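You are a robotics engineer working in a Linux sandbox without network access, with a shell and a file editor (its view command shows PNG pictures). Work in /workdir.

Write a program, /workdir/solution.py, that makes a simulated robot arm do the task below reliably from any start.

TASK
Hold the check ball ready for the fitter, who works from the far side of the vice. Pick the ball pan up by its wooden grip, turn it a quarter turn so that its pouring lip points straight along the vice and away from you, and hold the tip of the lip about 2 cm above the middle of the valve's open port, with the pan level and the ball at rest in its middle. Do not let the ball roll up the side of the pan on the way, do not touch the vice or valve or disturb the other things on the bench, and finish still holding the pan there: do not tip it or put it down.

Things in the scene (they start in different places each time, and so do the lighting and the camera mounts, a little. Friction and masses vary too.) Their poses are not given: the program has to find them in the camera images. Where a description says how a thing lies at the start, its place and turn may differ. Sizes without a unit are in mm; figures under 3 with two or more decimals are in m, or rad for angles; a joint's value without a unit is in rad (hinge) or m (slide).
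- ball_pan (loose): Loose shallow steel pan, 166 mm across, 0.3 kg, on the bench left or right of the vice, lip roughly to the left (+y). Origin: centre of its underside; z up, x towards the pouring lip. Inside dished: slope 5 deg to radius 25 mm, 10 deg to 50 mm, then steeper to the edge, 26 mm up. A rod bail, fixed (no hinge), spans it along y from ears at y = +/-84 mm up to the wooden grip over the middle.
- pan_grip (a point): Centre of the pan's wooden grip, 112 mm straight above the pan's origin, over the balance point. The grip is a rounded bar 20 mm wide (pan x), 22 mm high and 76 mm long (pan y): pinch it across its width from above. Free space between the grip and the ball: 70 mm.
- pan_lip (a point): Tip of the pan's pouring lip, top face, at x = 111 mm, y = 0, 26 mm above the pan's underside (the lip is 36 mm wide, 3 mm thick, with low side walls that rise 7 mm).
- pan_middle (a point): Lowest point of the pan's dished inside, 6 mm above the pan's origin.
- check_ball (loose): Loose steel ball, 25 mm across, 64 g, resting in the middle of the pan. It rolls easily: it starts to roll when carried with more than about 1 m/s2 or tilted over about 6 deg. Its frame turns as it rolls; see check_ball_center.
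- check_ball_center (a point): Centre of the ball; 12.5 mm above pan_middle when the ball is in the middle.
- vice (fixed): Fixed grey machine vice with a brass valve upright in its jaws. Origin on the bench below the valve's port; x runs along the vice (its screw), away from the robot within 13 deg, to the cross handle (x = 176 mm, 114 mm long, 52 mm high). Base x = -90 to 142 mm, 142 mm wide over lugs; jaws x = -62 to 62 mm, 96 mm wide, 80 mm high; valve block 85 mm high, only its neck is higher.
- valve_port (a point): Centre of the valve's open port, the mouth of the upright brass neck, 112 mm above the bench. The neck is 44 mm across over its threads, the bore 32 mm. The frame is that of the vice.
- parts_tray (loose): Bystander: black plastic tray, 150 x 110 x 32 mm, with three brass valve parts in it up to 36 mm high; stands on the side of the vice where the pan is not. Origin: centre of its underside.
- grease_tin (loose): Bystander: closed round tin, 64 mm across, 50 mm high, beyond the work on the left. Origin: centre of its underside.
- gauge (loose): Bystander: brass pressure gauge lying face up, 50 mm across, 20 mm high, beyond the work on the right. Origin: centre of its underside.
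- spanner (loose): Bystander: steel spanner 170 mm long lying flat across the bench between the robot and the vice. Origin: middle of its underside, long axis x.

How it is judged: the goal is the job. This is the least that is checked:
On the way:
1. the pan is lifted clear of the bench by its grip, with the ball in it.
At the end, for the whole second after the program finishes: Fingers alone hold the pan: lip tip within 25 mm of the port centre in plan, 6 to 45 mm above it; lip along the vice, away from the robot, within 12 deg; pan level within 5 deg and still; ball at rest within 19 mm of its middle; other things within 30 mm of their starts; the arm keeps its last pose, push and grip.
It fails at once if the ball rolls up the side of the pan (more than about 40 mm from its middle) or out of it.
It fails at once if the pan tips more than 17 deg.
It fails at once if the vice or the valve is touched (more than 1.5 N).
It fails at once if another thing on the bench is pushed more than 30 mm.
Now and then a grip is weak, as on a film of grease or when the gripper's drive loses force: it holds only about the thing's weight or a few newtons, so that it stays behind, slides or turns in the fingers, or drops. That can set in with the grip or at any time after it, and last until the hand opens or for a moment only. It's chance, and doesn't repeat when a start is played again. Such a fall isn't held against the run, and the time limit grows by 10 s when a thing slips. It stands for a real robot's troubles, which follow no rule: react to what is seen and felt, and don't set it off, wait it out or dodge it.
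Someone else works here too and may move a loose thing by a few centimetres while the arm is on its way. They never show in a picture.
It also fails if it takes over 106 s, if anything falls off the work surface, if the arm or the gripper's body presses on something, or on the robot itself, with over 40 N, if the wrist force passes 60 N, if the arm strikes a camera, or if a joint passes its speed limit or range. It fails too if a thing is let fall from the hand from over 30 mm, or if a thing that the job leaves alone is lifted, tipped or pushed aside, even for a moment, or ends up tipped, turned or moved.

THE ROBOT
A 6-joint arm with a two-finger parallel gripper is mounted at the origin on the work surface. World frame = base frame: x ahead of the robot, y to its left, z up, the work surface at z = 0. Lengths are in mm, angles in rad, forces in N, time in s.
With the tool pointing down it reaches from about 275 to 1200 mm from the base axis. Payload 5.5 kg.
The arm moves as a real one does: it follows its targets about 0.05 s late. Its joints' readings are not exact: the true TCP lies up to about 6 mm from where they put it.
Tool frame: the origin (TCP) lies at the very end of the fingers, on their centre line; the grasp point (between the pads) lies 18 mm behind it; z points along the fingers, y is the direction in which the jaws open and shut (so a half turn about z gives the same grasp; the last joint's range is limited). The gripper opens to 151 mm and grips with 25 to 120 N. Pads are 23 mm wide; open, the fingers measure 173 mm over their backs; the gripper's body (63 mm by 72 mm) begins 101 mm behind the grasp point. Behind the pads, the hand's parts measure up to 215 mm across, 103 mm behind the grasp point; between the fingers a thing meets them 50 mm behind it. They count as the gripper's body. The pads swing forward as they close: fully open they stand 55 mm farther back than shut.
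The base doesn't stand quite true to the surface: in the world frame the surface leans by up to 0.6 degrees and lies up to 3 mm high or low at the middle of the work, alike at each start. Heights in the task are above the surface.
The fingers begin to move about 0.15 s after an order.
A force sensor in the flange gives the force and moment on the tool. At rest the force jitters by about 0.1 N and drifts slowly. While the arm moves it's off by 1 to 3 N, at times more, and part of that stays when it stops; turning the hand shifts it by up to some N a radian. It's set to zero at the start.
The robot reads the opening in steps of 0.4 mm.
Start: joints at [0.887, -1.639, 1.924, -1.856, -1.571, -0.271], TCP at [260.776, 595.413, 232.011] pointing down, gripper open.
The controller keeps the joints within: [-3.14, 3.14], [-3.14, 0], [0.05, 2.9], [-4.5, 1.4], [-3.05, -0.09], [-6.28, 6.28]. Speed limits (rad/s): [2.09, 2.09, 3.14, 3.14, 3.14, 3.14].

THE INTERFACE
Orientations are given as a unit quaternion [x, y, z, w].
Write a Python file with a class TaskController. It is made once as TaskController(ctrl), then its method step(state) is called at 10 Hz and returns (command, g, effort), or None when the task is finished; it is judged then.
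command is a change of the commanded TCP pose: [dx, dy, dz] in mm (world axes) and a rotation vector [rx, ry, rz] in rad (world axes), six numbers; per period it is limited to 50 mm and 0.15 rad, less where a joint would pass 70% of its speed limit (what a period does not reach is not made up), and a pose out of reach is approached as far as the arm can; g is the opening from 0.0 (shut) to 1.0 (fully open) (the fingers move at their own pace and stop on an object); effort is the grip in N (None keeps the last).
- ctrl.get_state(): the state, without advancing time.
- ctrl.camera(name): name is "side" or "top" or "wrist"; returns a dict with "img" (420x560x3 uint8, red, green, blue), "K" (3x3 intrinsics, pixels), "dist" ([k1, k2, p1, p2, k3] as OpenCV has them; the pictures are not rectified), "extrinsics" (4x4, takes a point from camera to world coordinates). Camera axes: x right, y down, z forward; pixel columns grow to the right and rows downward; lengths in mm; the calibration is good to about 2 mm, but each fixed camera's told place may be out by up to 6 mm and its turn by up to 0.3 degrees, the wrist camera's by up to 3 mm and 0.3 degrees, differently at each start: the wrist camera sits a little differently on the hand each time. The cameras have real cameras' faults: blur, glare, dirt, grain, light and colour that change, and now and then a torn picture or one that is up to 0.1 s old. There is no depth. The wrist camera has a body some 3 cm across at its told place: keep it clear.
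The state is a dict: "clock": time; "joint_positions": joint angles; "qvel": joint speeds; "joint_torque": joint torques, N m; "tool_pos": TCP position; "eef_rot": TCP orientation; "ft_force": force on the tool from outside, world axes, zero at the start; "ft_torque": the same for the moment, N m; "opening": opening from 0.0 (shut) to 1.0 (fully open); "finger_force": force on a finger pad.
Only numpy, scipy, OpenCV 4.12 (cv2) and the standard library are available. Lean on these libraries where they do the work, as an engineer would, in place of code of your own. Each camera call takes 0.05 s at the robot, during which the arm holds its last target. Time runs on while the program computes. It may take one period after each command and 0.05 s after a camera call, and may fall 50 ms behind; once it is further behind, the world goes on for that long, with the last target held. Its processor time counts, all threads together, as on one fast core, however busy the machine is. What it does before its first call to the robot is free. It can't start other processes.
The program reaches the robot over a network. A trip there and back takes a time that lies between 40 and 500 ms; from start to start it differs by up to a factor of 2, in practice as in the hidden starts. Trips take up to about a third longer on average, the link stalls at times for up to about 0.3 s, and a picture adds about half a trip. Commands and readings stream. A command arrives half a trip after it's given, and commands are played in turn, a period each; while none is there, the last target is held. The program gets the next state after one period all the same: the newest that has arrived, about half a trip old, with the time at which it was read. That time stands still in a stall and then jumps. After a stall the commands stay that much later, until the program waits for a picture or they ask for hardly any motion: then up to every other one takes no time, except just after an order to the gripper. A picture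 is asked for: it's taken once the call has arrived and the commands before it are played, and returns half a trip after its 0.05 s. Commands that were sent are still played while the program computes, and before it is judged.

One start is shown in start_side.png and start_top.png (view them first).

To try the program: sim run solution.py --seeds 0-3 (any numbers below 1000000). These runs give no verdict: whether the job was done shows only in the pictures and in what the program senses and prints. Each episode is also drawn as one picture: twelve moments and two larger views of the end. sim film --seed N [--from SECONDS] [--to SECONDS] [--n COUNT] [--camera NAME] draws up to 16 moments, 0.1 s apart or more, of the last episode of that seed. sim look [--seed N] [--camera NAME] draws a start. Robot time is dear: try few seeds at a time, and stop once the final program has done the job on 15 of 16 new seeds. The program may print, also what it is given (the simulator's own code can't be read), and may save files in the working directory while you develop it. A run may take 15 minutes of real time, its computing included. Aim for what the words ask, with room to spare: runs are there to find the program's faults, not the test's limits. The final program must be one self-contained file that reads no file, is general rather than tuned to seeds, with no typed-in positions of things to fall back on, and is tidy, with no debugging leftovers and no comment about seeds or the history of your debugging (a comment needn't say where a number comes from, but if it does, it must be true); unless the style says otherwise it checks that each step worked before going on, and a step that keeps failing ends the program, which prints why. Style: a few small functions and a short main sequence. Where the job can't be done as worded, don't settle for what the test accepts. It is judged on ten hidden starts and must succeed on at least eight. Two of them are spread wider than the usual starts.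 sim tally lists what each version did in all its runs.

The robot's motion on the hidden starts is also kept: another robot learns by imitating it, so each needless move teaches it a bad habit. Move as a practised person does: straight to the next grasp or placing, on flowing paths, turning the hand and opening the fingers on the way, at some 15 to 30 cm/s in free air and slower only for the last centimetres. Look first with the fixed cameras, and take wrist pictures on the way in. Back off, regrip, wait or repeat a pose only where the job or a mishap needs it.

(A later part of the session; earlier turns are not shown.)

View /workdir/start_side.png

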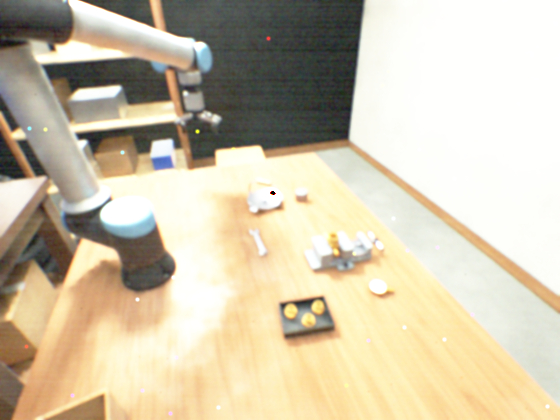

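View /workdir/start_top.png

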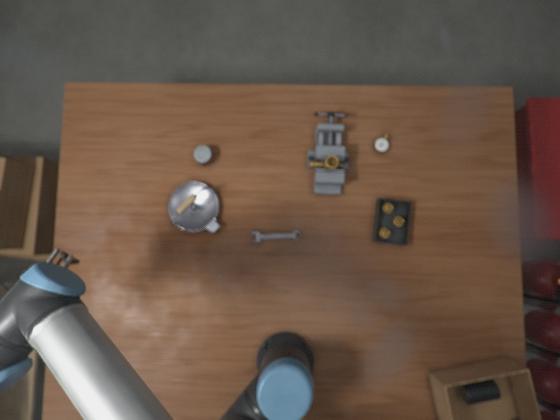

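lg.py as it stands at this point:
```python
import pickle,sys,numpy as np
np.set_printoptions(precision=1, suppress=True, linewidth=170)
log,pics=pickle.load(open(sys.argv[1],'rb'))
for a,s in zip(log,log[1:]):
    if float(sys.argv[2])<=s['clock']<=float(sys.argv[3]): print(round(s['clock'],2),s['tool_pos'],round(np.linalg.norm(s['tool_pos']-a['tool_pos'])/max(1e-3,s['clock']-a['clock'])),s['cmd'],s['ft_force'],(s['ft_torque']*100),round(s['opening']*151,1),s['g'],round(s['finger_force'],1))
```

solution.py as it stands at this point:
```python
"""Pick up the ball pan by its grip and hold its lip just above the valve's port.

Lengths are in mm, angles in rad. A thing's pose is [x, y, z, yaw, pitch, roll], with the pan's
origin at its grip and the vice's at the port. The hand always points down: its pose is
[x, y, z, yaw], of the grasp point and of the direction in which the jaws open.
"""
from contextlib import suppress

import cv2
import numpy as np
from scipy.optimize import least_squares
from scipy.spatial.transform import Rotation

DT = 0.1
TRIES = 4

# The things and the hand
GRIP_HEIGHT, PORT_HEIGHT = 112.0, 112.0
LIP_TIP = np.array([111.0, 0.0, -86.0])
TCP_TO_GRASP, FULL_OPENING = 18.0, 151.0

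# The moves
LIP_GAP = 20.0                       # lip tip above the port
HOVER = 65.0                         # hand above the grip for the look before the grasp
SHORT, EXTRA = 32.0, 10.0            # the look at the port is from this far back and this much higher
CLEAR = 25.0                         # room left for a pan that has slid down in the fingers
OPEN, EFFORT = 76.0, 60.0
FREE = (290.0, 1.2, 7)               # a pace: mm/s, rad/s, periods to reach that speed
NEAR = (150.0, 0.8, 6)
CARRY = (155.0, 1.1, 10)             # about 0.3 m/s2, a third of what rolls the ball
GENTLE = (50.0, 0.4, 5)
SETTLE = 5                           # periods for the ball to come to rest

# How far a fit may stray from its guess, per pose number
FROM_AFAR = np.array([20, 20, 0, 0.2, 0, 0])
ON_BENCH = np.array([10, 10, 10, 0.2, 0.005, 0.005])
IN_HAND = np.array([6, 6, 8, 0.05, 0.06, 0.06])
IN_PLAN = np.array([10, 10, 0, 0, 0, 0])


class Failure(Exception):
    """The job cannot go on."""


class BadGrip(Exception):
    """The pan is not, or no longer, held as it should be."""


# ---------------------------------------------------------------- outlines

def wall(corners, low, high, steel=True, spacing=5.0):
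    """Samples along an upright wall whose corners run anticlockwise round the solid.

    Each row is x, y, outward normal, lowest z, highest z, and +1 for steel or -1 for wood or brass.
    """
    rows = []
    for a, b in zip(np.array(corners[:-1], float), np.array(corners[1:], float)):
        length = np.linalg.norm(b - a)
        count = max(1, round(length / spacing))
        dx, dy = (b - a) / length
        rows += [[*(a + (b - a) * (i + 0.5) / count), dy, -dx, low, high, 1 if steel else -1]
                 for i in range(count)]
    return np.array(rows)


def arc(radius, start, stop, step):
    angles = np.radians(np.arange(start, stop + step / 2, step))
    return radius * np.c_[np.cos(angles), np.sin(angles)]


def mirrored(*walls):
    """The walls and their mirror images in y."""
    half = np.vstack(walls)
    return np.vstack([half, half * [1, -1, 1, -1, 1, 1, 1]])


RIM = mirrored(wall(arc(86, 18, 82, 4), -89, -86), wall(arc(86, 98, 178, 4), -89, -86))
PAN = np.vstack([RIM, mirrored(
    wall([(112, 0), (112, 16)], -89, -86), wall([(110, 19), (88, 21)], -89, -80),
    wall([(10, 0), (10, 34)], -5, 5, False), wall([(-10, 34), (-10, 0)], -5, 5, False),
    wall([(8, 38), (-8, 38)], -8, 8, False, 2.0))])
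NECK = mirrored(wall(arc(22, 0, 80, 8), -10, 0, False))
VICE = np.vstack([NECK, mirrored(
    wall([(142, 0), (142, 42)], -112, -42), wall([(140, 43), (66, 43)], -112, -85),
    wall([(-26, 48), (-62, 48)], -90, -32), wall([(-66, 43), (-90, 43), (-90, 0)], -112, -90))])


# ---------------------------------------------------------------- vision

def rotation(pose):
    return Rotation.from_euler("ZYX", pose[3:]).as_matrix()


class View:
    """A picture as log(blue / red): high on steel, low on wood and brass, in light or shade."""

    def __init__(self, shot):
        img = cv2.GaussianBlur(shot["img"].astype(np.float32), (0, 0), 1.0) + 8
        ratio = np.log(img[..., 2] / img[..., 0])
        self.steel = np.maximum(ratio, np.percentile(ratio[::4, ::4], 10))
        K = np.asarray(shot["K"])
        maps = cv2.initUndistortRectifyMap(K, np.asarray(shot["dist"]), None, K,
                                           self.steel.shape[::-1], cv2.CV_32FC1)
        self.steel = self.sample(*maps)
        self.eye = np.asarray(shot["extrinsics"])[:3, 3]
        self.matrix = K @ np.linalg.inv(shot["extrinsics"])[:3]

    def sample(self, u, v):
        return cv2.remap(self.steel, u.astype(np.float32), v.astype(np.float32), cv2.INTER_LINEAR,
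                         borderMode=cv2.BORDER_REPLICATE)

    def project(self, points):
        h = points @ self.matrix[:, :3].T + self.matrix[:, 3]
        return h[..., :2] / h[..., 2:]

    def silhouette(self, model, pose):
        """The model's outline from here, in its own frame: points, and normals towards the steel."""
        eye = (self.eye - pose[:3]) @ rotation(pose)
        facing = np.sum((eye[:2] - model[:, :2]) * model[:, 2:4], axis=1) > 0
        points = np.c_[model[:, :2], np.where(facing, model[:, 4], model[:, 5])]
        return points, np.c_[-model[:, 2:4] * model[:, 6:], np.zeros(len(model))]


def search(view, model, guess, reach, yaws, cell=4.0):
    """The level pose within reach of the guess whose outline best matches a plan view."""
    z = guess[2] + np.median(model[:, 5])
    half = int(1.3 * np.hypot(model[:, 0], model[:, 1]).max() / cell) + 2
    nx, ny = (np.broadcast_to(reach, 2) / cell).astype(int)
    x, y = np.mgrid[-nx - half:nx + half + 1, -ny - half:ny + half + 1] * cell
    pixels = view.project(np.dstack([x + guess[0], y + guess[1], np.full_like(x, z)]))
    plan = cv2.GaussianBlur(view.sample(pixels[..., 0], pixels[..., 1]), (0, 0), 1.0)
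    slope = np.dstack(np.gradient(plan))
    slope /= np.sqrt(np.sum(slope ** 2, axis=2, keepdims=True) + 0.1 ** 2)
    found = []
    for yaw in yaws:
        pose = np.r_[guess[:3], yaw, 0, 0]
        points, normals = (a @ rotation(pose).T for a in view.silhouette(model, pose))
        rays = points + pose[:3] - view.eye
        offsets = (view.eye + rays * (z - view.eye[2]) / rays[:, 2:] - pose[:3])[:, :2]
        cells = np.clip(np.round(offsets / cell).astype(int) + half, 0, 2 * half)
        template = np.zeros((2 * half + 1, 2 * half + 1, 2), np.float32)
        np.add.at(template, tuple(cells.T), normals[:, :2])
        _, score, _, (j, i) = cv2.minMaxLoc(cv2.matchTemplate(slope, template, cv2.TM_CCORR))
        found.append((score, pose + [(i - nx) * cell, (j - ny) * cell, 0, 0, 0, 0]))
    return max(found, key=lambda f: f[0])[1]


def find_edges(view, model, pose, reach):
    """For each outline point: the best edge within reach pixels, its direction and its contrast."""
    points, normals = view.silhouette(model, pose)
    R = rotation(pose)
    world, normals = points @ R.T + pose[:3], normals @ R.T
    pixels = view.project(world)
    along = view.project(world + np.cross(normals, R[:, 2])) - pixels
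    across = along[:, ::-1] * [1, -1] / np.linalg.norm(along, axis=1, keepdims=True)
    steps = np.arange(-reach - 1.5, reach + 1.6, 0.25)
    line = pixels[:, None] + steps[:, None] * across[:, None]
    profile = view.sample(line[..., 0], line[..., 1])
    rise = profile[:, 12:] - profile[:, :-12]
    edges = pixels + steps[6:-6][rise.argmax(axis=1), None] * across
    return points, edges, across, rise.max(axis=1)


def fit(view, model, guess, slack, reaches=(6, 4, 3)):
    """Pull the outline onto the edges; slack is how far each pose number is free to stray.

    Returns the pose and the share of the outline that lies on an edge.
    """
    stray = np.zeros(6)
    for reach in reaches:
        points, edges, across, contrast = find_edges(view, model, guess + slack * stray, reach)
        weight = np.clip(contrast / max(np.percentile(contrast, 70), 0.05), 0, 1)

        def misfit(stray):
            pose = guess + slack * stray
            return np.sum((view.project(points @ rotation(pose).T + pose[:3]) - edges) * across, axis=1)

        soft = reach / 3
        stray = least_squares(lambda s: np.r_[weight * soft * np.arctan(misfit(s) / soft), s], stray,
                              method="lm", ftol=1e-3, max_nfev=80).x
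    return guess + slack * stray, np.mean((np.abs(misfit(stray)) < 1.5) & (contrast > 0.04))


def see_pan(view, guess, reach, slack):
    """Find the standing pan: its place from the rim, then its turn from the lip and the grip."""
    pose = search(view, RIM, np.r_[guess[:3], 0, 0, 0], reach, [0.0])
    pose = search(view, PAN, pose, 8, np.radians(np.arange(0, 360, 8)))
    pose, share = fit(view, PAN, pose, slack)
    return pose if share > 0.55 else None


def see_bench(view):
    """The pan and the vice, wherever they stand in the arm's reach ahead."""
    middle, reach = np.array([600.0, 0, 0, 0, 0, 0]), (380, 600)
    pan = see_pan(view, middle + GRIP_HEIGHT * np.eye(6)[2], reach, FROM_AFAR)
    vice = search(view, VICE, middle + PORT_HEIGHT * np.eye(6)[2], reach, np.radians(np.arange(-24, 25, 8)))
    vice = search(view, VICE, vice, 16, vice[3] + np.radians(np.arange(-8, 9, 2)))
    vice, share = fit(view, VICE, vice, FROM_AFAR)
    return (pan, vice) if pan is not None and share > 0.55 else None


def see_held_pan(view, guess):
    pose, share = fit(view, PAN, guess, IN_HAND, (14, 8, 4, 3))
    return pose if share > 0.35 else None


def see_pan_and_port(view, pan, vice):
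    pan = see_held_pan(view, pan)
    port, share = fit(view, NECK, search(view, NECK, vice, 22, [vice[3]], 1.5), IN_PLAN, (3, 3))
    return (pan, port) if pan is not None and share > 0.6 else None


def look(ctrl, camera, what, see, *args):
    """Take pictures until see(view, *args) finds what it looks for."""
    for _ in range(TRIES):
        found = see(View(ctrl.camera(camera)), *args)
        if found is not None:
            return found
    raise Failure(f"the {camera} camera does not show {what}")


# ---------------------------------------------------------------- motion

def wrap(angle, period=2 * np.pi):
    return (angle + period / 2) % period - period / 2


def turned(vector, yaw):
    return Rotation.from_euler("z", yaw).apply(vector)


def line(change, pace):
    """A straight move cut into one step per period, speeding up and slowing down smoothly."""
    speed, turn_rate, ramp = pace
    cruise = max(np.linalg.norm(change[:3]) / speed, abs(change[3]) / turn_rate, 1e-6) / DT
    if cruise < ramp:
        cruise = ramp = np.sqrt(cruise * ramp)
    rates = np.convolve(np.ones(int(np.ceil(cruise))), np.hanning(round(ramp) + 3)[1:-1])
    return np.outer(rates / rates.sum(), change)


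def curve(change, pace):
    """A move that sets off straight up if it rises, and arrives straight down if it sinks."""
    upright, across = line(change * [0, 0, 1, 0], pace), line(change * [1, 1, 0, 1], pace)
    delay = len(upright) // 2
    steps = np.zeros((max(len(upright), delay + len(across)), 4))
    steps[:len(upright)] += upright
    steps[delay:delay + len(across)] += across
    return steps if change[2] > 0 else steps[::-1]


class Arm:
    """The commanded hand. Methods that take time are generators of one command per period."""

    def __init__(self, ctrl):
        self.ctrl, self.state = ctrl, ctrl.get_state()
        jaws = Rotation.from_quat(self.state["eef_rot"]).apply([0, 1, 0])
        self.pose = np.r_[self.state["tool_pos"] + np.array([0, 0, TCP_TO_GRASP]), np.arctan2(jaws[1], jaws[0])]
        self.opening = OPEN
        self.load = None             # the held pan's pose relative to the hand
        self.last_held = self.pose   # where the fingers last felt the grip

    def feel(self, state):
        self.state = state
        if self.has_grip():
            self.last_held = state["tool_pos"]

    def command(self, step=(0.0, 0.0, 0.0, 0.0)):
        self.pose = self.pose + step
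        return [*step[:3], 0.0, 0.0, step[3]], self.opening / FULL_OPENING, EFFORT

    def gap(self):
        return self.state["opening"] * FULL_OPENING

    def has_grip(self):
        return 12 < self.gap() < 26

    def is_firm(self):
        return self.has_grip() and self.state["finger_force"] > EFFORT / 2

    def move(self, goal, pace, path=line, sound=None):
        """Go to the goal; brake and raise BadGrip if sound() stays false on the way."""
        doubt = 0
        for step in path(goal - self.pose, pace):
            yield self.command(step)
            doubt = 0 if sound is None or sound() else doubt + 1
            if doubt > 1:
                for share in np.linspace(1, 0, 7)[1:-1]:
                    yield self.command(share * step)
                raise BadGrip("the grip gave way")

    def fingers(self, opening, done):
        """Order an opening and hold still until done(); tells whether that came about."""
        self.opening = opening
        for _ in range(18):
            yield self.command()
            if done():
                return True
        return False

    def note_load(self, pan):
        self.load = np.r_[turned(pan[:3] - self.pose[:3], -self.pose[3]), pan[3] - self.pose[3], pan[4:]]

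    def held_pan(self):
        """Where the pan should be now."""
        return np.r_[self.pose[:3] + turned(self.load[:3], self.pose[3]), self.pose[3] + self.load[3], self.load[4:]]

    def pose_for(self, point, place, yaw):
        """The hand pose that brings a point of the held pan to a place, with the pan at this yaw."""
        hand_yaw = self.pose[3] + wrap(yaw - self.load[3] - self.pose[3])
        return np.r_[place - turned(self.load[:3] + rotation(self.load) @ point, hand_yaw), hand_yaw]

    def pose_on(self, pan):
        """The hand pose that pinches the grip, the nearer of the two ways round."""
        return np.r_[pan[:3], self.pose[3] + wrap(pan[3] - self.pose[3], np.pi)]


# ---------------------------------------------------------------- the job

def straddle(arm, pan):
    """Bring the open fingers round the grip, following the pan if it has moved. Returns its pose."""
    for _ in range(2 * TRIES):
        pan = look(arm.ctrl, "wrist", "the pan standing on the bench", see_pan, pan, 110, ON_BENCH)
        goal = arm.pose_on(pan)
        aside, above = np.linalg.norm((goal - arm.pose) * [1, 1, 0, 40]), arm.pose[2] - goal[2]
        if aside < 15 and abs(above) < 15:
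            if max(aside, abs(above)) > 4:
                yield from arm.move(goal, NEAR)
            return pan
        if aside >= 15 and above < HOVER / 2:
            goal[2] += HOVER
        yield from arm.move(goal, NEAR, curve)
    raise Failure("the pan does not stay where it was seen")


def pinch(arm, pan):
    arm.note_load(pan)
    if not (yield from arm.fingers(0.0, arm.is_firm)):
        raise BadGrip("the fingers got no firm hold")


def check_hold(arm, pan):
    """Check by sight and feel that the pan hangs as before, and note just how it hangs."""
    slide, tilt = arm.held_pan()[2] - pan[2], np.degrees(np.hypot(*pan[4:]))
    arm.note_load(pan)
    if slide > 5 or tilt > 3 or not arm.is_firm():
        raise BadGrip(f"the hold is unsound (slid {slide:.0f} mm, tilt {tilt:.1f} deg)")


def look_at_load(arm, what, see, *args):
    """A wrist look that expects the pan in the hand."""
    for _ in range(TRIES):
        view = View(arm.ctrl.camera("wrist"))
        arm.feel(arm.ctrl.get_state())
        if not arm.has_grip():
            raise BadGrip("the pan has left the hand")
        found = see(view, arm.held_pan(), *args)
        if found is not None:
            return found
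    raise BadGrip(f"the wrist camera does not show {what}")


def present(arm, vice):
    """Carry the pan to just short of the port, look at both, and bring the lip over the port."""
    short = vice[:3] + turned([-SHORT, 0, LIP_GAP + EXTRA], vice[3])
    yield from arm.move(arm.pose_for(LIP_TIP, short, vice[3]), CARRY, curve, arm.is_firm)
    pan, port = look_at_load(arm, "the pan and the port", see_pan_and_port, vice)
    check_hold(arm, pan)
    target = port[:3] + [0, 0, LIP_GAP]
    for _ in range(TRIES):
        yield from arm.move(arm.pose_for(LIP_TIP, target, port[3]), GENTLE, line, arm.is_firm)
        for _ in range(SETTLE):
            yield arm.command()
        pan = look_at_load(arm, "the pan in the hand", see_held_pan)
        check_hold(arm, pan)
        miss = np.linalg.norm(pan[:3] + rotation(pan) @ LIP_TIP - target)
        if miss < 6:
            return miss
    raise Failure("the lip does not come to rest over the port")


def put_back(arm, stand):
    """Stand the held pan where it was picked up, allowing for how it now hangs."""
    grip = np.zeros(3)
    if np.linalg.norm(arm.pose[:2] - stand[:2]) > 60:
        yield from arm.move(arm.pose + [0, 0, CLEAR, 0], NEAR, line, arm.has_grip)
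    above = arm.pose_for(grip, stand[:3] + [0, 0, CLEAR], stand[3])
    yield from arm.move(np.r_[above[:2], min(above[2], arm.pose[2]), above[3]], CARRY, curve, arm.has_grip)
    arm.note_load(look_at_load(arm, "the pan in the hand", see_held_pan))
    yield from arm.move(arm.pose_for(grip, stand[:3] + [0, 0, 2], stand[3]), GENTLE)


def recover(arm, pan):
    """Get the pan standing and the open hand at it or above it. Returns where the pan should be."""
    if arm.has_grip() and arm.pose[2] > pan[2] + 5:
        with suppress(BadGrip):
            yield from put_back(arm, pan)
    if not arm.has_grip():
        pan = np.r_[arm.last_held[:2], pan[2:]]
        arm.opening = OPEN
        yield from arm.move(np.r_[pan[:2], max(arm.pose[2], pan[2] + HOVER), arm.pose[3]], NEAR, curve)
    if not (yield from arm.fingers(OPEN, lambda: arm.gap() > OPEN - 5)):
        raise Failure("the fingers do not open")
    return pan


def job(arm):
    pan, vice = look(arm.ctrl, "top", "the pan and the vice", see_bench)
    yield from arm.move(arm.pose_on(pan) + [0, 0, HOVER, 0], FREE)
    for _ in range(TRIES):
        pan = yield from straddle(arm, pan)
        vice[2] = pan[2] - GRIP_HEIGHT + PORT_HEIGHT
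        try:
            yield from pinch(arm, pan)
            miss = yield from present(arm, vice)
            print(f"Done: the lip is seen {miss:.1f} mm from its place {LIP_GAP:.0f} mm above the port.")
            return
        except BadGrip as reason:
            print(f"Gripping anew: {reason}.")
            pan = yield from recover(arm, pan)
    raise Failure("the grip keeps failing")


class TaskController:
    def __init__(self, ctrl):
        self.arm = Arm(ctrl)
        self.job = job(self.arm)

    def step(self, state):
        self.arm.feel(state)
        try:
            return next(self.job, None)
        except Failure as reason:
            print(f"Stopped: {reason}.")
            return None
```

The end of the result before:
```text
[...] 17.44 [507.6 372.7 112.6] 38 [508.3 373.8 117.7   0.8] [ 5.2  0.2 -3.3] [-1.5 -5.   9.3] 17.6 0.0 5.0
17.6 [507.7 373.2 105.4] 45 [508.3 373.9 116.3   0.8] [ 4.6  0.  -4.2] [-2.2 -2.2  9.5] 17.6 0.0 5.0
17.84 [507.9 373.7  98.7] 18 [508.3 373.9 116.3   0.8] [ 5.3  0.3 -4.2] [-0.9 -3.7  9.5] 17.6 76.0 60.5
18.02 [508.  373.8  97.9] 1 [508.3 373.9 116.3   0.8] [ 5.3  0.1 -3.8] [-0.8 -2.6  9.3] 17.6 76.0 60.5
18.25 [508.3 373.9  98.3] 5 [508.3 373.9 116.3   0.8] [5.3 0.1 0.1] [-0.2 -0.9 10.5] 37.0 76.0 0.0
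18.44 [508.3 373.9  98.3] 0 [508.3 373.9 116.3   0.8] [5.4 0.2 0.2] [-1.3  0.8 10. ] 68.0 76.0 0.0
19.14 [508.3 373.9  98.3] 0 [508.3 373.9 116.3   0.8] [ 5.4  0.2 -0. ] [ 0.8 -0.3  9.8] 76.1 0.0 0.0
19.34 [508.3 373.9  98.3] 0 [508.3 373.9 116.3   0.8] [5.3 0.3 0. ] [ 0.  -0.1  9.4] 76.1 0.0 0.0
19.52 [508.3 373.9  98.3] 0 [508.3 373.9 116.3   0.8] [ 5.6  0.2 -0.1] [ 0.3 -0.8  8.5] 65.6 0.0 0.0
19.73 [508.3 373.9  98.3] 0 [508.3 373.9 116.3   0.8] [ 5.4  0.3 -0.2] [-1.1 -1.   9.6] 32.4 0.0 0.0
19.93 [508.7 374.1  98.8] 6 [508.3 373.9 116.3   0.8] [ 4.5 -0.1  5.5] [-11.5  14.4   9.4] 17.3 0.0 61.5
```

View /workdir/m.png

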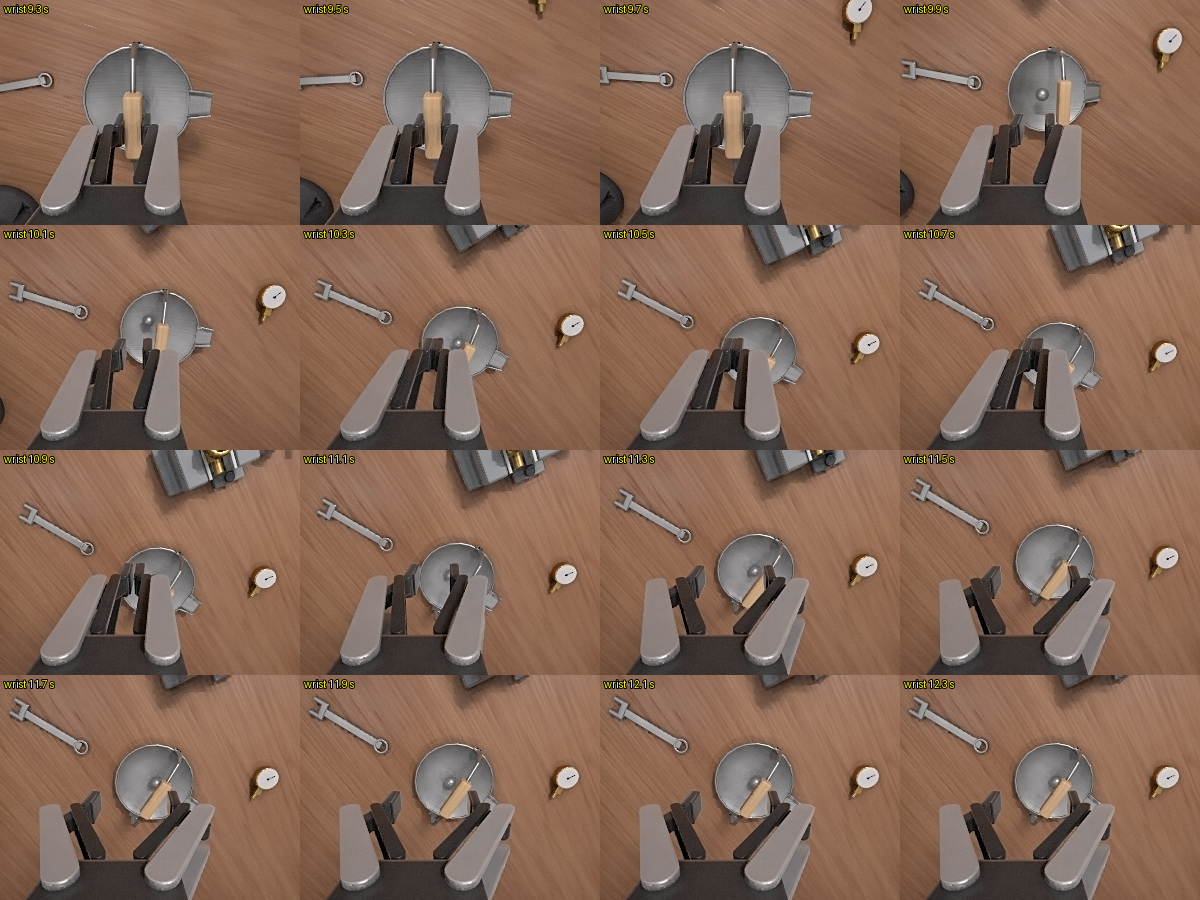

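```bash
cd /workdir; python3 - <<'E'
s=open('solution.py').read()
def rep(a,b):
    global s
    assert s.count(a)==1,a
    s=s.replace(a,b)
rep('''def present(arm, vice):
    """Carry the pan to just short of the port, look at both, and bring the lip over the port."""
    short = vice[:3] + turned([-SHORT, 0, LIP_GAP + EXTRA], vice[3])
    yield from arm.move(arm.pose_for(LIP_TIP, short, vice[3]), CARRY, curve, arm.is_firm)
''','''def short_of_port(arm, vice):
    """The hand pose with the lip in line with the vice, but the port still in view."""
    return arm.pose_for(LIP_TIP, vice[:3] + turned([-SHORT, 0, LIP_GAP + EXTRA], vice[3]), vice[3])


def present(arm, vice):
    """Carry the pan to just short of the port, look at both, and bring the lip over the port."""
    yield from arm.move(short_of_port(arm, vice), CARRY, curve, arm.is_firm)
''')
rep("def put_back(arm, stand):","def put_back(arm, stand, vice):")
rep('''    if np.linalg.norm(arm.pose[:2] - stand[:2]) > 60:
        yield from arm.move(arm.pose + [0, 0, CLEAR, 0], NEAR, line, arm.has_grip)
''','''    if np.linalg.norm(arm.pose[:2] - vice[:2]) < LIP_TIP[0] + SHORT / 2:
        yield from arm.move(short_of_port(arm, vice), CARRY, line, arm.has_grip)
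''')
rep("def recover(arm, pan):","def recover(arm, pan, vice):")
rep("put_back(arm, pan)","put_back(arm, pan, vice)")
rep("from recover(arm, pan)","from recover(arm, pan, vice)")
open('solution.py','w').write(s)
E
t(){ (cat solution.py hook.py; echo "MODE='$1'; AT=$2"; cat inj.py) > dev_$3.py; sim run dev_$3.py --seeds $3-$3; }
t drop 44 8; t drop 55 6; t drop 2 9
```

```text
seed 8: ran (15.85 s, 0.19 s of it while the program computed)
  peaks (forces smoothed over 0.04 s; joint_speed as a share of its limit): {'wrist_N': 8.48, 'joint_speed': 0.45}
  printed:
      t=0.0 pan [506.6 365.9 112.  222.9   0.    0. ] d=[-1.4 -2.1  0. ] q=0.98
      t=0.0 vice [498.7 178.8 112.    7.2   0.    0. ] d=[-1.3 -1.2  0. ] q=0.91
      t=2.2 pan [506.5 371.7 113.3 223.8   0.3  -0.2] d=[-0.1 -2.2  1.3] q=0.95
      t=4.0 pan [506.3 371.4 113.3 224.    0.3  -0.3] d=[-0.2 -0.3 -0. ] q=0.81
      t=9.6 pan [358.2 161.  228.1 367.4   0.2  -0.2] d=[ 0.9 -0.3 -1.8] q=0.62
      t=9.6 port [501.7 190.2 113.3   7.2   0.    0. ] d=[0.1 0.9 0. ] q=0.90
    inject 10.1667 [356.7 161.2 211.6]
    Gripping anew: the grip gave way.
      t=12.4 pan [358.7 163.2 121.1 353.9  -0.    0. ] d=[ 3.2 -0.6  7.8] q=0.18
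      t=12.4 pan [358.6 162.9 121.9 354.1  -0.    0. ] d=[ 3.2 -0.9  8.5] q=0.17
      t=12.4 pan [358.7 163.  121.5 354.1  -0.    0. ] d=[ 3.3 -0.9  8.2] q=0.17
      t=12.4 pan [359.  163.3 121.1 354.   -0.    0. ] d=[ 3.6 -0.6  7.8] q=0.17
    Stopped: the wrist camera does not show the pan standing on the bench.
    /workdir/data/r_1799222057678937718.pk
seed 8 drawn, picture: /workdir/pics/film_13_8.png
1 run
seed 6: ran (18.87 s, 0.14 s of it while the program computed)
  peaks (forces smoothed over 0.04 s; joint_speed as a share of its limit): {'wrist_N': 8.68, 'joint_speed': 0.38}
  printed:
      t=0.0 pan [509.1 353.9 112.  255.5   0.    0. ] d=[1.1 1.9 0. ] q=0.97
      t=0.0 vice [565.5  70.7 112.   -3.1   0.    0. ] d=[-2.5 -1.3  0. ] q=0.94
      t=2.4 pan [507.6 360.4 114.2 256.4  -0.1   0.1] d=[-1.5 -1.5  2.2] q=0.85
      t=4.2 pan [507.8 360.2 114.2 256.3  -0.1   0. ] d=[ 0.2 -0.2 -0. ] q=0.74
      t=9.6 pan [420.7  76.5 229.3 356.9  -0.5   1.2] d=[-1.9 -1.8 -0.7] q=0.59
      t=9.6 port [570.3  76.  114.2  -3.1   0.    0. ] d=[ 0.2 -0.7  0. ] q=0.90
    inject 11.675 [457.9  81.6 202.1]
      t=12.0 pan [453.4  85.6 208.4 354.7  -9.4  -0.4] d=[ -5.2   5.4 -10.8] q=0.37
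    Gripping anew: the hold is unsound (slid 11 mm, tilt 9.4 deg).
      t=15.0 pan [426.1  78.3  97.1 284.8   0.1   0. ] d=[ -5.1  -2.8 -17.1] q=0.20
      t=15.0 pan [427.8  77.6 103.8  11.5  -0.    0. ] d=[ -3.4  -3.6 -10.4] q=0.21
      t=15.0 pan [427.8  77.4 102.3  11.2  -0.    0. ] d=[ -3.5  -3.7 -11.9] q=0.18
      t=15.0 pan [428.8  76.9 102.1  11.6   0.   -0. ] d=[ -2.4  -4.2 -12.1] q=0.22
    Stopped: the wrist camera does not show the pan standing on the bench.
    /workdir/data/r_1799222139135133317.pk
seed 6 drawn, picture: /workdir/pics/film_14_6.png
1 run
seed 9: ran (25.84 s, 0.09 s of it while the program computed)
  peaks (forces smoothed over 0.04 s; joint_speed as a share of its limit): {'wrist_N': 9.51, 'joint_speed': 0.27}
  printed:
      t=0.0 pan [417.8 268.2 112.  322.3   0.    0. ] d=[1.8 0.2 0. ] q=0.99
      t=0.0 vice [622.2  -0.2 112.    8.2   0.    0. ] d=[-1.8 -0.2  0. ] q=0.86
      t=2.5 pan [409.3 267.8 112.3 323.2  -0.5   0.3] d=[-0.5 -0.3  0.3] q=0.76
      t=4.2 pan [408.7 267.7 112.4 323.1  -0.7   0.4] d=[-0.6 -0.2  0.2] q=0.75
    inject 5.8917 [409.7 268.   94.7]
    Gripping anew: the grip gave way.
      t=8.3 pan [408.6 267.2 111.9 323.1  -0.5   0.4] d=[-0.6 -0.7 -0.5] q=0.91
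      t=10.2 pan [408.1 266.9 112.4 322.9  -0.7   0.4] d=[-0.5 -0.3  0.4] q=0.75
    Gripping anew: the grip gave way.
      t=12.8 pan [407.2 265.9 113.1 322.9  -0.9   1.4] d=[ -0.9  -1.  -16.9] q=0.72
      t=14.7 pan [408.3 267.2 112.3 322.7  -0.7   0.4] d=[ 0.2  0.3 -0. ] q=0.85
      t=16.0 pan [408.4 267.1 112.5 322.7  -0.7   0.3] d=[ 0.1 -0.1  0.2] q=0.77
      t=21.4 pan [479.1 -22.  226.2 368.   -0.8   0.8] d=[-0.6 -0.8 -1.1] q=0.60
      t=21.4 port [619.4   1.9 112.5   8.2   0.    0. ] d=[ 0.2 -0.9  0. ] q=0.90
      t=23.7 pan [508.6 -15.5 216.7 368.4  -0.7   1. ] d=[ 0.1 -0.2 -0.3] q=0.62
    Done: the lip is seen 0.6 mm from its place 20 mm above the port.
    /workdir/data/r_1799222247020999840.pk
seed 9 drawn, picture: /workdir/pics/film_15_9.png
1 run
```

View /workdir/pics/film_13_8.png

View /workdir/pics/film_14_6.png

```bash
cd /workdir; python3 lg.py data/r_1799222247020999840.pk 10.8 15 | cut -c1-150
```

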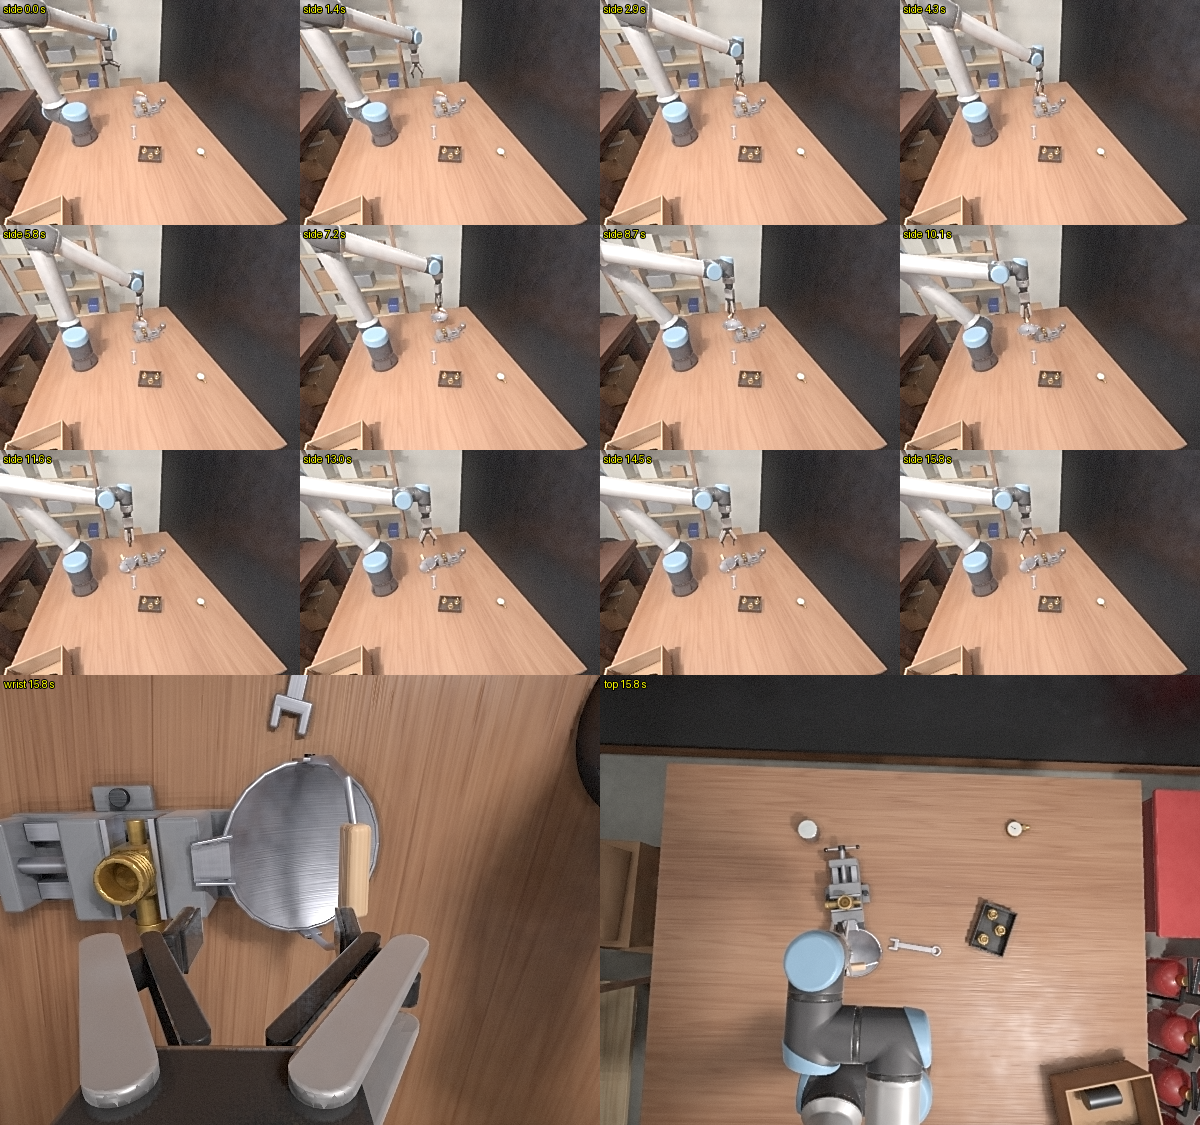

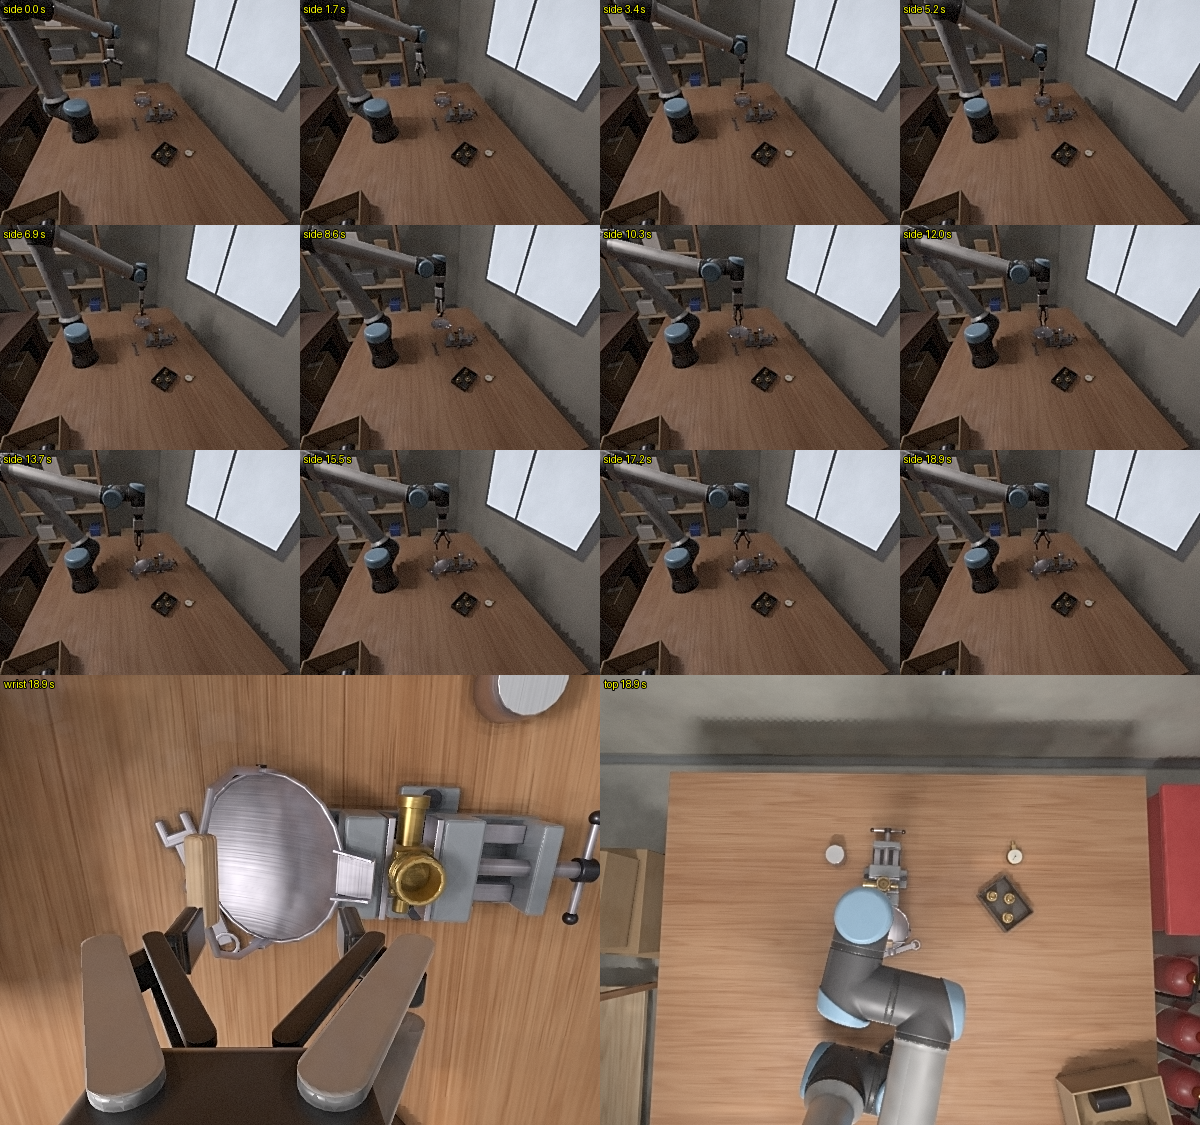

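```text
10.96 [408.6 267.2  93.9] 34 [408.6 267.2 111.9  -0.6] [-0.4 -0.7 -0.1] [ 0.2 -1.4  1.4] 76.1 0.0 0.0
11.09 [408.6 267.2  93.9] 0 [408.6 267.2 111.9  -0.6] [-0.3 -0.7  0. ] [-0.8 -0.1  0.4] 76.1 0.0 0.0
11.17 [408.6 267.2  93.9] 0 [408.6 267.2 111.9  -0.6] [-0.5 -0.6 -0.1] [ 0.1 -2.   0.4] 76.1 0.0 0.0
11.28 [408.6 267.2  93.9] 0 [408.6 267.2 111.9  -0.6] [-0.3 -0.7 -0.1] [ 1.2 -1.3  1.6] 76.1 0.0 0.0
11.38 [408.6 267.2  93.9] 0 [408.6 267.2 111.9  -0.6] [-0.6 -0.7 -0.2] [0.5 0.  0.9] 76.1 0.0 0.0
11.48 [408.6 267.2  93.9] 0 [408.6 267.2 111.9  -0.6] [-0.4 -0.8 -0.2] [ 0.4 -1.9  2.9] 63.1 0.0 0.0
11.55 [408.6 267.2  93.9] 0 [408.6 267.2 111.9  -0.6] [-0.3 -0.7 -0.2] [ 0.  -1.3  1.5] 52.2 0.0 0.0
11.68 [408.6 267.2  93.9] 0 [408.6 267.2 111.9  -0.6] [-0.6 -0.7 -0. ] [-0.1 -0.7  2. ] 31.0 0.0 0.0
11.78 [409.  267.3  94.4] 6 [408.6 267.2 111.9  -0.6] [ 0.9 -0.4  2.1] [ 12.3 -45.7   0.9] 17.6 0.0 60.5
11.88 [409.1 267.3  94.4] 0 [408.6 267.2 112.1  -0.6] [-0.2 -0.2  4.6] [ 4.8 -7.6  0.7] 17.6 0.0 61.0
11.97 [409.1 267.3  94.3] 0 [408.6 267.2 113.   -0.6] [-0.2 -0.5  4.3] [  0.4 -19.6   5. ] 17.6 0.0 61.1
12.08 [408.8 267.2  94.1] 3 [408.6 267.2 115.2  -0.6] [ 0.6 -0.7 -0.1] [  0.7 -49.    2.6] 19.4 0.0 14.6
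12.12 [408.8 267.2  94.1] 1 [408.6 267.2 119.3  -0.6] [ 0.5 -0.3  0.7] [ -1.8 -42.9   1.6] 19.4 0.0 13.1
12.22 [408.8 267.2  94.1] 0 [408.6 267.2 122.7  -0.6] [ 0.8 -0.6  0.2] [  0.1 -48.9   0.7] 19.7 0.0 12.6
12.34 [408.6 267.1  94.3] 2 [408.6 267.2 125.4  -0.6] [ 0.2 -0.7 -1.2] [-14.7 -31.2   1.4] 19.7 0.0 12.3
12.46 [408.5 267.1  95.1] 7 [408.6 267.2 127.5  -0.6] [ 0.1 -1.1 -1.7] [-18.6 -29.7   0.3] 19.7 0.0 11.9
12.56 [408.5 267.1  97.2] 21 [408.6 267.2 128.8  -0.6] [ 0.6 -1.3 -2.1] [-21.  -28.6   1.3] 19.7 0.0 11.2
12.62 [408.5 267.1  99.7] 38 [408.6 267.2 129.5  -0.6] [-0.  -0.3 -1.6] [-10.8 -15.    1.3] 19.7 0.0 10.2
12.78 [408.6 267.2 105.3] 35 [408.6 267.2 129.5  -0.6] [-0.7 -0.9 -1.5] [ 2.4 -1.1  2.7] 19.4 0.0 12.3
13.53 [408.6 267.2 111.5] 8 [408.8 267.4 129.8  -0.6] [-0.2 -1.1 -0.9] [  1.5 -10.    1.6] 19.4 0.0 12.6
13.64 [408.6 267.2 111.5] 0 [409.3 267.9 130.5  -0.6] [-0.3 -1.1 -0.7] [ 0.2 -9.6  1.6] 19.4 0.0 12.6
13.72 [408.6 267.2 111.5] 0 [409.5 268.1 130.8  -0.6] [-0.2 -1.1 -0.8] [ 1.3 -9.9  1.8] 19.4 0.0 12.6
13.83 [408.6 267.2 111.5] 0 [409.5 268.1 130.8  -0.6] [ 0.  -1.2 -1.3] [ -5.3 -13.5   1.5] 19.4 76.0 12.5
13.93 [408.7 267.3 111.7] 3 [409.5 268.1 130.8  -0.6] [-0.7 -1.4 -1.5] [-10.7  12.9   2.8] 19.0 76.0 12.5
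14.03 [408.9 267.6 112. ] 4 [409.5 268.1 130.8  -0.6] [-0.8 -1.1 -1.4] [-7.6 21.5  0.9] 19.0 76.0 12.5
14.14 [409.3 268.  112.6] 7 [409.5 268.1 130.8  -0.6] [-1.1 -0.9 -1.1] [-2.7 24.1  0.8] 19.0 76.0 12.5
14.21 [409.4 268.1 112.7] 3 [409.5 268.1 130.8  -0.6] [-0.9 -1.  -1.5] [-1.5 23.1  0.8] 19.0 76.0 12.5
14.34 [409.4 268.1 112.7] 1 [409.5 268.1 130.8  -0.6] [ 0.  -0.7 -0.7] [ 1.  -2.2  2.3] 25.4 76.0 0.0
14.44 [409.5 268.1 112.8] 1 [409.5 268.1 130.8  -0.6] [-0.2 -1.1 -0.6] [ 1.4 -2.3  1.5] 41.6 76.0 0.0
14.51 [409.5 268.1 112.8] 0 [409.5 268.1 130.8  -0.6] [-0.3 -1.1 -0.7] [ 0.2 -1.3  1.3] 52.2 76.0 0.0
14.62 [409.5 268.1 112.8] 0 [409.5 268.1 130.8  -0.6] [-0.3 -0.9 -0.6] [ 0.5 -1.4  1.3] 70.8 76.0 0.0
14.74 [409.5 268.1 112.8] 0 [409.5 268.1 130.8  -0.6] [-0.2 -1.1 -0.6] [ 0.2 -1.6  2.3] 76.1 76.0 0.0
```

```bash
cd /workdir; python3 - <<'E'
s=open('solution.py').read()
def rep(a,b):
    global s
    assert s.count(a)==1,a
    s=s.replace(a,b)
rep("range(18)","range(25)")
rep("        self.last_held = self.pose   # where the fingers last felt the grip","        self.last_held = None        # where the pan was last seen or felt in the fingers")
rep("    def note_load(self, pan):\n","    def note_load(self, pan):\n        self.last_held = pan[:3]\n")
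rep("RIM = mirrored","# The rim's bead shows a little wider in the pictures than the pan's nominal 166 mm.\nRIM = mirrored")
rep('''    middle, reach = np.array([600.0, 0, 0, 0, 0, 0]), (380, 600)
    pan = see_pan(view, middle + GRIP_HEIGHT * np.eye(6)[2], reach, FROM_AFAR)
    vice = search(view, VICE, middle + PORT_HEIGHT * np.eye(6)[2], reach, np.radians(np.arange(-24, 25, 8)))
''','''    pan = see_pan(view, np.r_[AREA_MIDDLE, GRIP_HEIGHT], AREA_REACH, FROM_AFAR)
    vice = search(view, VICE, np.r_[AREA_MIDDLE, PORT_HEIGHT], AREA_REACH, np.radians(np.arange(-24, 25, 8)))
''')
rep("search(view, RIM, np.r_[guess[:3], 0, 0, 0], reach","search(view, RIM, guess, reach")
rep("# How far a fit","# The area searched for the pan and the vice\nAREA_MIDDLE, AREA_REACH = (600.0, 0.0), (380.0, 600.0)\n\n# How far a fit")
rep('''    pan = see_held_pan(view, pan)
    port, share = fit(view, NECK, search(view, NECK, vice, 22, [vice[3]], 1.5), IN_PLAN, (3, 3))
    return (pan, port) if pan is not None and share > 0.6 else None
''','''    pan = see_held_pan(view, pan)
    if pan is None:
        return None
    port, share = fit(view, NECK, search(view, NECK, vice, 22, [vice[3]], 1.5), IN_PLAN, (3, 3))
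    if share < 0.6:
        print("The port is unclear in the wrist picture: going by the top camera's view of it.")
        return pan, vice
    return pan, port
''')
rep('''    pan, port = look_at_load(arm, "the pan and the port", see_pan_and_port, vice)''','''    pan, port = look_at_load(arm, see_pan_and_port, vice)''')
s=s.replace('look_at_load(arm, "the pan in the hand", see_held_pan)','look_at_load(arm, see_held_pan)')
rep("def look_at_load(arm, what, see, *args):","def look_at_load(arm, see, *args):")
rep('''BadGrip(f"the wrist camera does not show {what}")''','''BadGrip("the wrist camera does not show the pan in the hand")''')
rep('''        vice[2] = pan[2] - GRIP_HEIGHT + PORT_HEIGHT
''','''        vice[2] = pan[2] - GRIP_HEIGHT + PORT_HEIGHT    # the pan shows how high the bench lies
''')
rep('''        aside, above = np.linalg.norm((goal - arm.pose) * [1, 1, 0, 40]), arm.pose[2] - goal[2]
''','''        aside = np.linalg.norm((goal - arm.pose) * [1, 1, 0, GRIP_LENGTH / 2])
        above = arm.pose[2] - goal[2]
''')
rep("GRIP_HEIGHT, PORT_HEIGHT = 112.0, 112.0","GRIP_HEIGHT, GRIP_LENGTH, PORT_HEIGHT = 112.0, 76.0, 112.0")
open('solution.py','w').write(s)
E
cat > stress.py <<'E'
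import pickle,glob,numpy as np,cv2
from solution import *
np.set_printoptions(precision=1, suppress=True, linewidth=170)
rng=np.random.default_rng(0); res={}; tears=[]
def degrade(c,mode):
    im=c['img'].astype(np.float32)
    if mode=='bright': im*=235/np.percentile(im,50)*0.75
    if mode=='noisy': im=im*0.6+rng.normal(0,12,im.shape)
    if mode=='blur': im=cv2.GaussianBlur(im,(0,0),2)
    if mode=='smudge':
        y,x=np.mgrid[:420,:560]; a=0.7*np.exp(-((x-rng.uniform(100,450))**2+(y-rng.uniform(100,230))**2)/2/50**2)[...,None]; im=im*(1-a)+a*150
    if mode=='tear': r=rng.integers(90,230); im[r:]=np.roll(im[r:],rng.choice([-1,1])*rng.integers(4,20),axis=1)
    return dict(c,img=np.clip(im,0,255).astype(np.uint8))
for f in sorted(glob.glob('data/r_*')):
    log,pics=pickle.load(open(f,'rb'))
    for c in pics:
        d=np.abs(np.diff(cv2.GaussianBlur(c['img'].astype(np.float32).mean(2),(9,1),0),axis=0)).mean(1); k=np.argmax(d[2:-2]/(d[:-4]+d[4:])); tears.append((d[k+2]*2/(d[k]+d[k+4]),k,f,c['name']))
        if c['name']!='wrist' or 'fits' not in c or c['fits'][0][3]<.5: continue
        for mode in ['none','bright','noisy','blur','smudge','tear']:
            v=View(degrade(c,mode))
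            for n,g,p,q in c['fits']:
                if n=='port': kind=n; gg=p+np.r_[rng.uniform(-14,14,2),0,0,0,0]; r,sh=fit(v,NECK,search(v,NECK,gg,22,[gg[3]],1.5),IN_PLAN,(3,3)); r=r if sh>=.6 else None
                elif p[2]>135: kind='held'; r=see_held_pan(v,g)
                else: kind='stand'; r=see_pan(v,p+np.r_[rng.uniform(-60,60,2),0,0,0,0],110,ON_BENCH)
                res.setdefault((kind,mode),[]).append(np.full(6,np.nan) if r is None else np.r_[(r-p)[:3],np.degrees(wrap((r-p)[3:]))])
for k in sorted(res):
    a=np.array(res[k]); print(k,len(a),'rejected',np.isnan(a[:,0]).sum(),'mean',np.nanmean(a,0),'max',np.nanmax(abs(a),0))
print(sorted(tears)[-5:])
E
OMP_NUM_THREADS=1 python3 stress.py
```

```text
('held', 'blur') 20 rejected 0 mean [-0.1  0.   1.1  0.  -0.1  0.1] max [0.4 0.4 2.  0.6 0.3 0.3]
('held', 'bright') 20 rejected 0 mean [-0.1 -0.1  0.1 -0.  -0.1  0.1] max [0.7 1.  0.5 0.3 0.3 0.5]
('held', 'noisy') 20 rejected 0 mean [ 0.1 -0.1  0.5  0.1 -0.   0.1] max [0.9 2.5 2.9 1.3 0.5 1.7]
('held', 'none') 20 rejected 0 mean [0. 0. 0. 0. 0. 0.] max [0. 0. 0. 0. 0. 0.]
('held', 'smudge') 20 rejected 0 mean [ 0.   0.   0.  -0.1 -0.   0. ] max [0.5 0.5 0.6 1.6 0.4 0.3]
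('held', 'tear') 20 rejected 7 mean [ 1.9  0.1 -0.4 -0.1  0.1 -0.2] max [9.2 2.9 5.9 1.  4.7 0.8]
('port', 'blur') 11 rejected 0 mean [-0.4  0.1  0.   0.   0.   0. ] max [0.7 0.6 0.  0.  0.  0. ]
('port', 'bright') 11 rejected 0 mean [-0.1 -0.4  0.   0.   0.   0. ] max [1.1 1.7 0.  0.  0.  0. ]
('port', 'noisy') 11 rejected 0 mean [ 0.1 -0.1  0.   0.   0.   0. ] max [0.7 0.8 0.  0.  0.  0. ]
('port', 'none') 11 rejected 0 mean [ 0. -0.  0.  0.  0.  0.] max [0.1 0.1 0.  0.  0.  0. ]
('port', 'smudge') 11 rejected 0 mean [0.1 0.  0.  0.  0.  0. ] max [0.2 0.2 0.  0.  0.  0. ]
('port', 'tear') 11 rejected 0 mean [1.5 0.2 0.  0.  0.  0. ] max [16.1  3.   0.   0.   0.   0. ]
('stand', 'blur') 32 rejected 0 mean [ 0.2  0.3  1.6 -0.   0.  -0. ] max [1.5 1.5 2.5 0.4 0.2 1.1]
('stand', 'bright') 32 rejected 0 mean [ 0.1  0.   0.2 -0.   0.  -0.1] max [1.1 1.1 0.6 0.3 0.3 1. ]
('stand', 'noisy') 32 rejected 1 mean [ 0.1  0.1  0.1 -0.1  0.1 -0. ] max [1.5 0.9 2.4 1.4 0.5 1.2]
('stand', 'none') 32 rejected 0 mean [ 0.  0.  0. -0.  0. -0.] max [1.2 1.1 0.2 0.1 0.2 1. ]
('stand', 'smudge') 32 rejected 0 mean [ 0.   0.  -0.1 -0.   0.  -0. ] max [1.6 1.  1.  0.4 0.4 1.2]
('stand', 'tear') 32 rejected 8 mean [-1.1  0.8 -0.1 -0.2 -0.1 -0. ] max [10.6 12.8  5.7  1.5  1.4  0.9]
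[(np.float32(3.492052), np.int64(335), 'data/r_1799221443587367248.pk', 'wrist'), (np.float32(3.5433257), np.int64(345), 'data/r_1799221943915061833.pk', 'wrist'), (np.float32(3.6109867), np.int64(345), 'data/r_1799221943915061833.pk', 'wrist'), (np.float32(3.8073285), np.int64(345), 'data/r_1799221943915061833.pk', 'wrist'), (np.float32(3.883311), np.int64(345), 'data/r_1799222057678937718.pk', 'wrist')]
```

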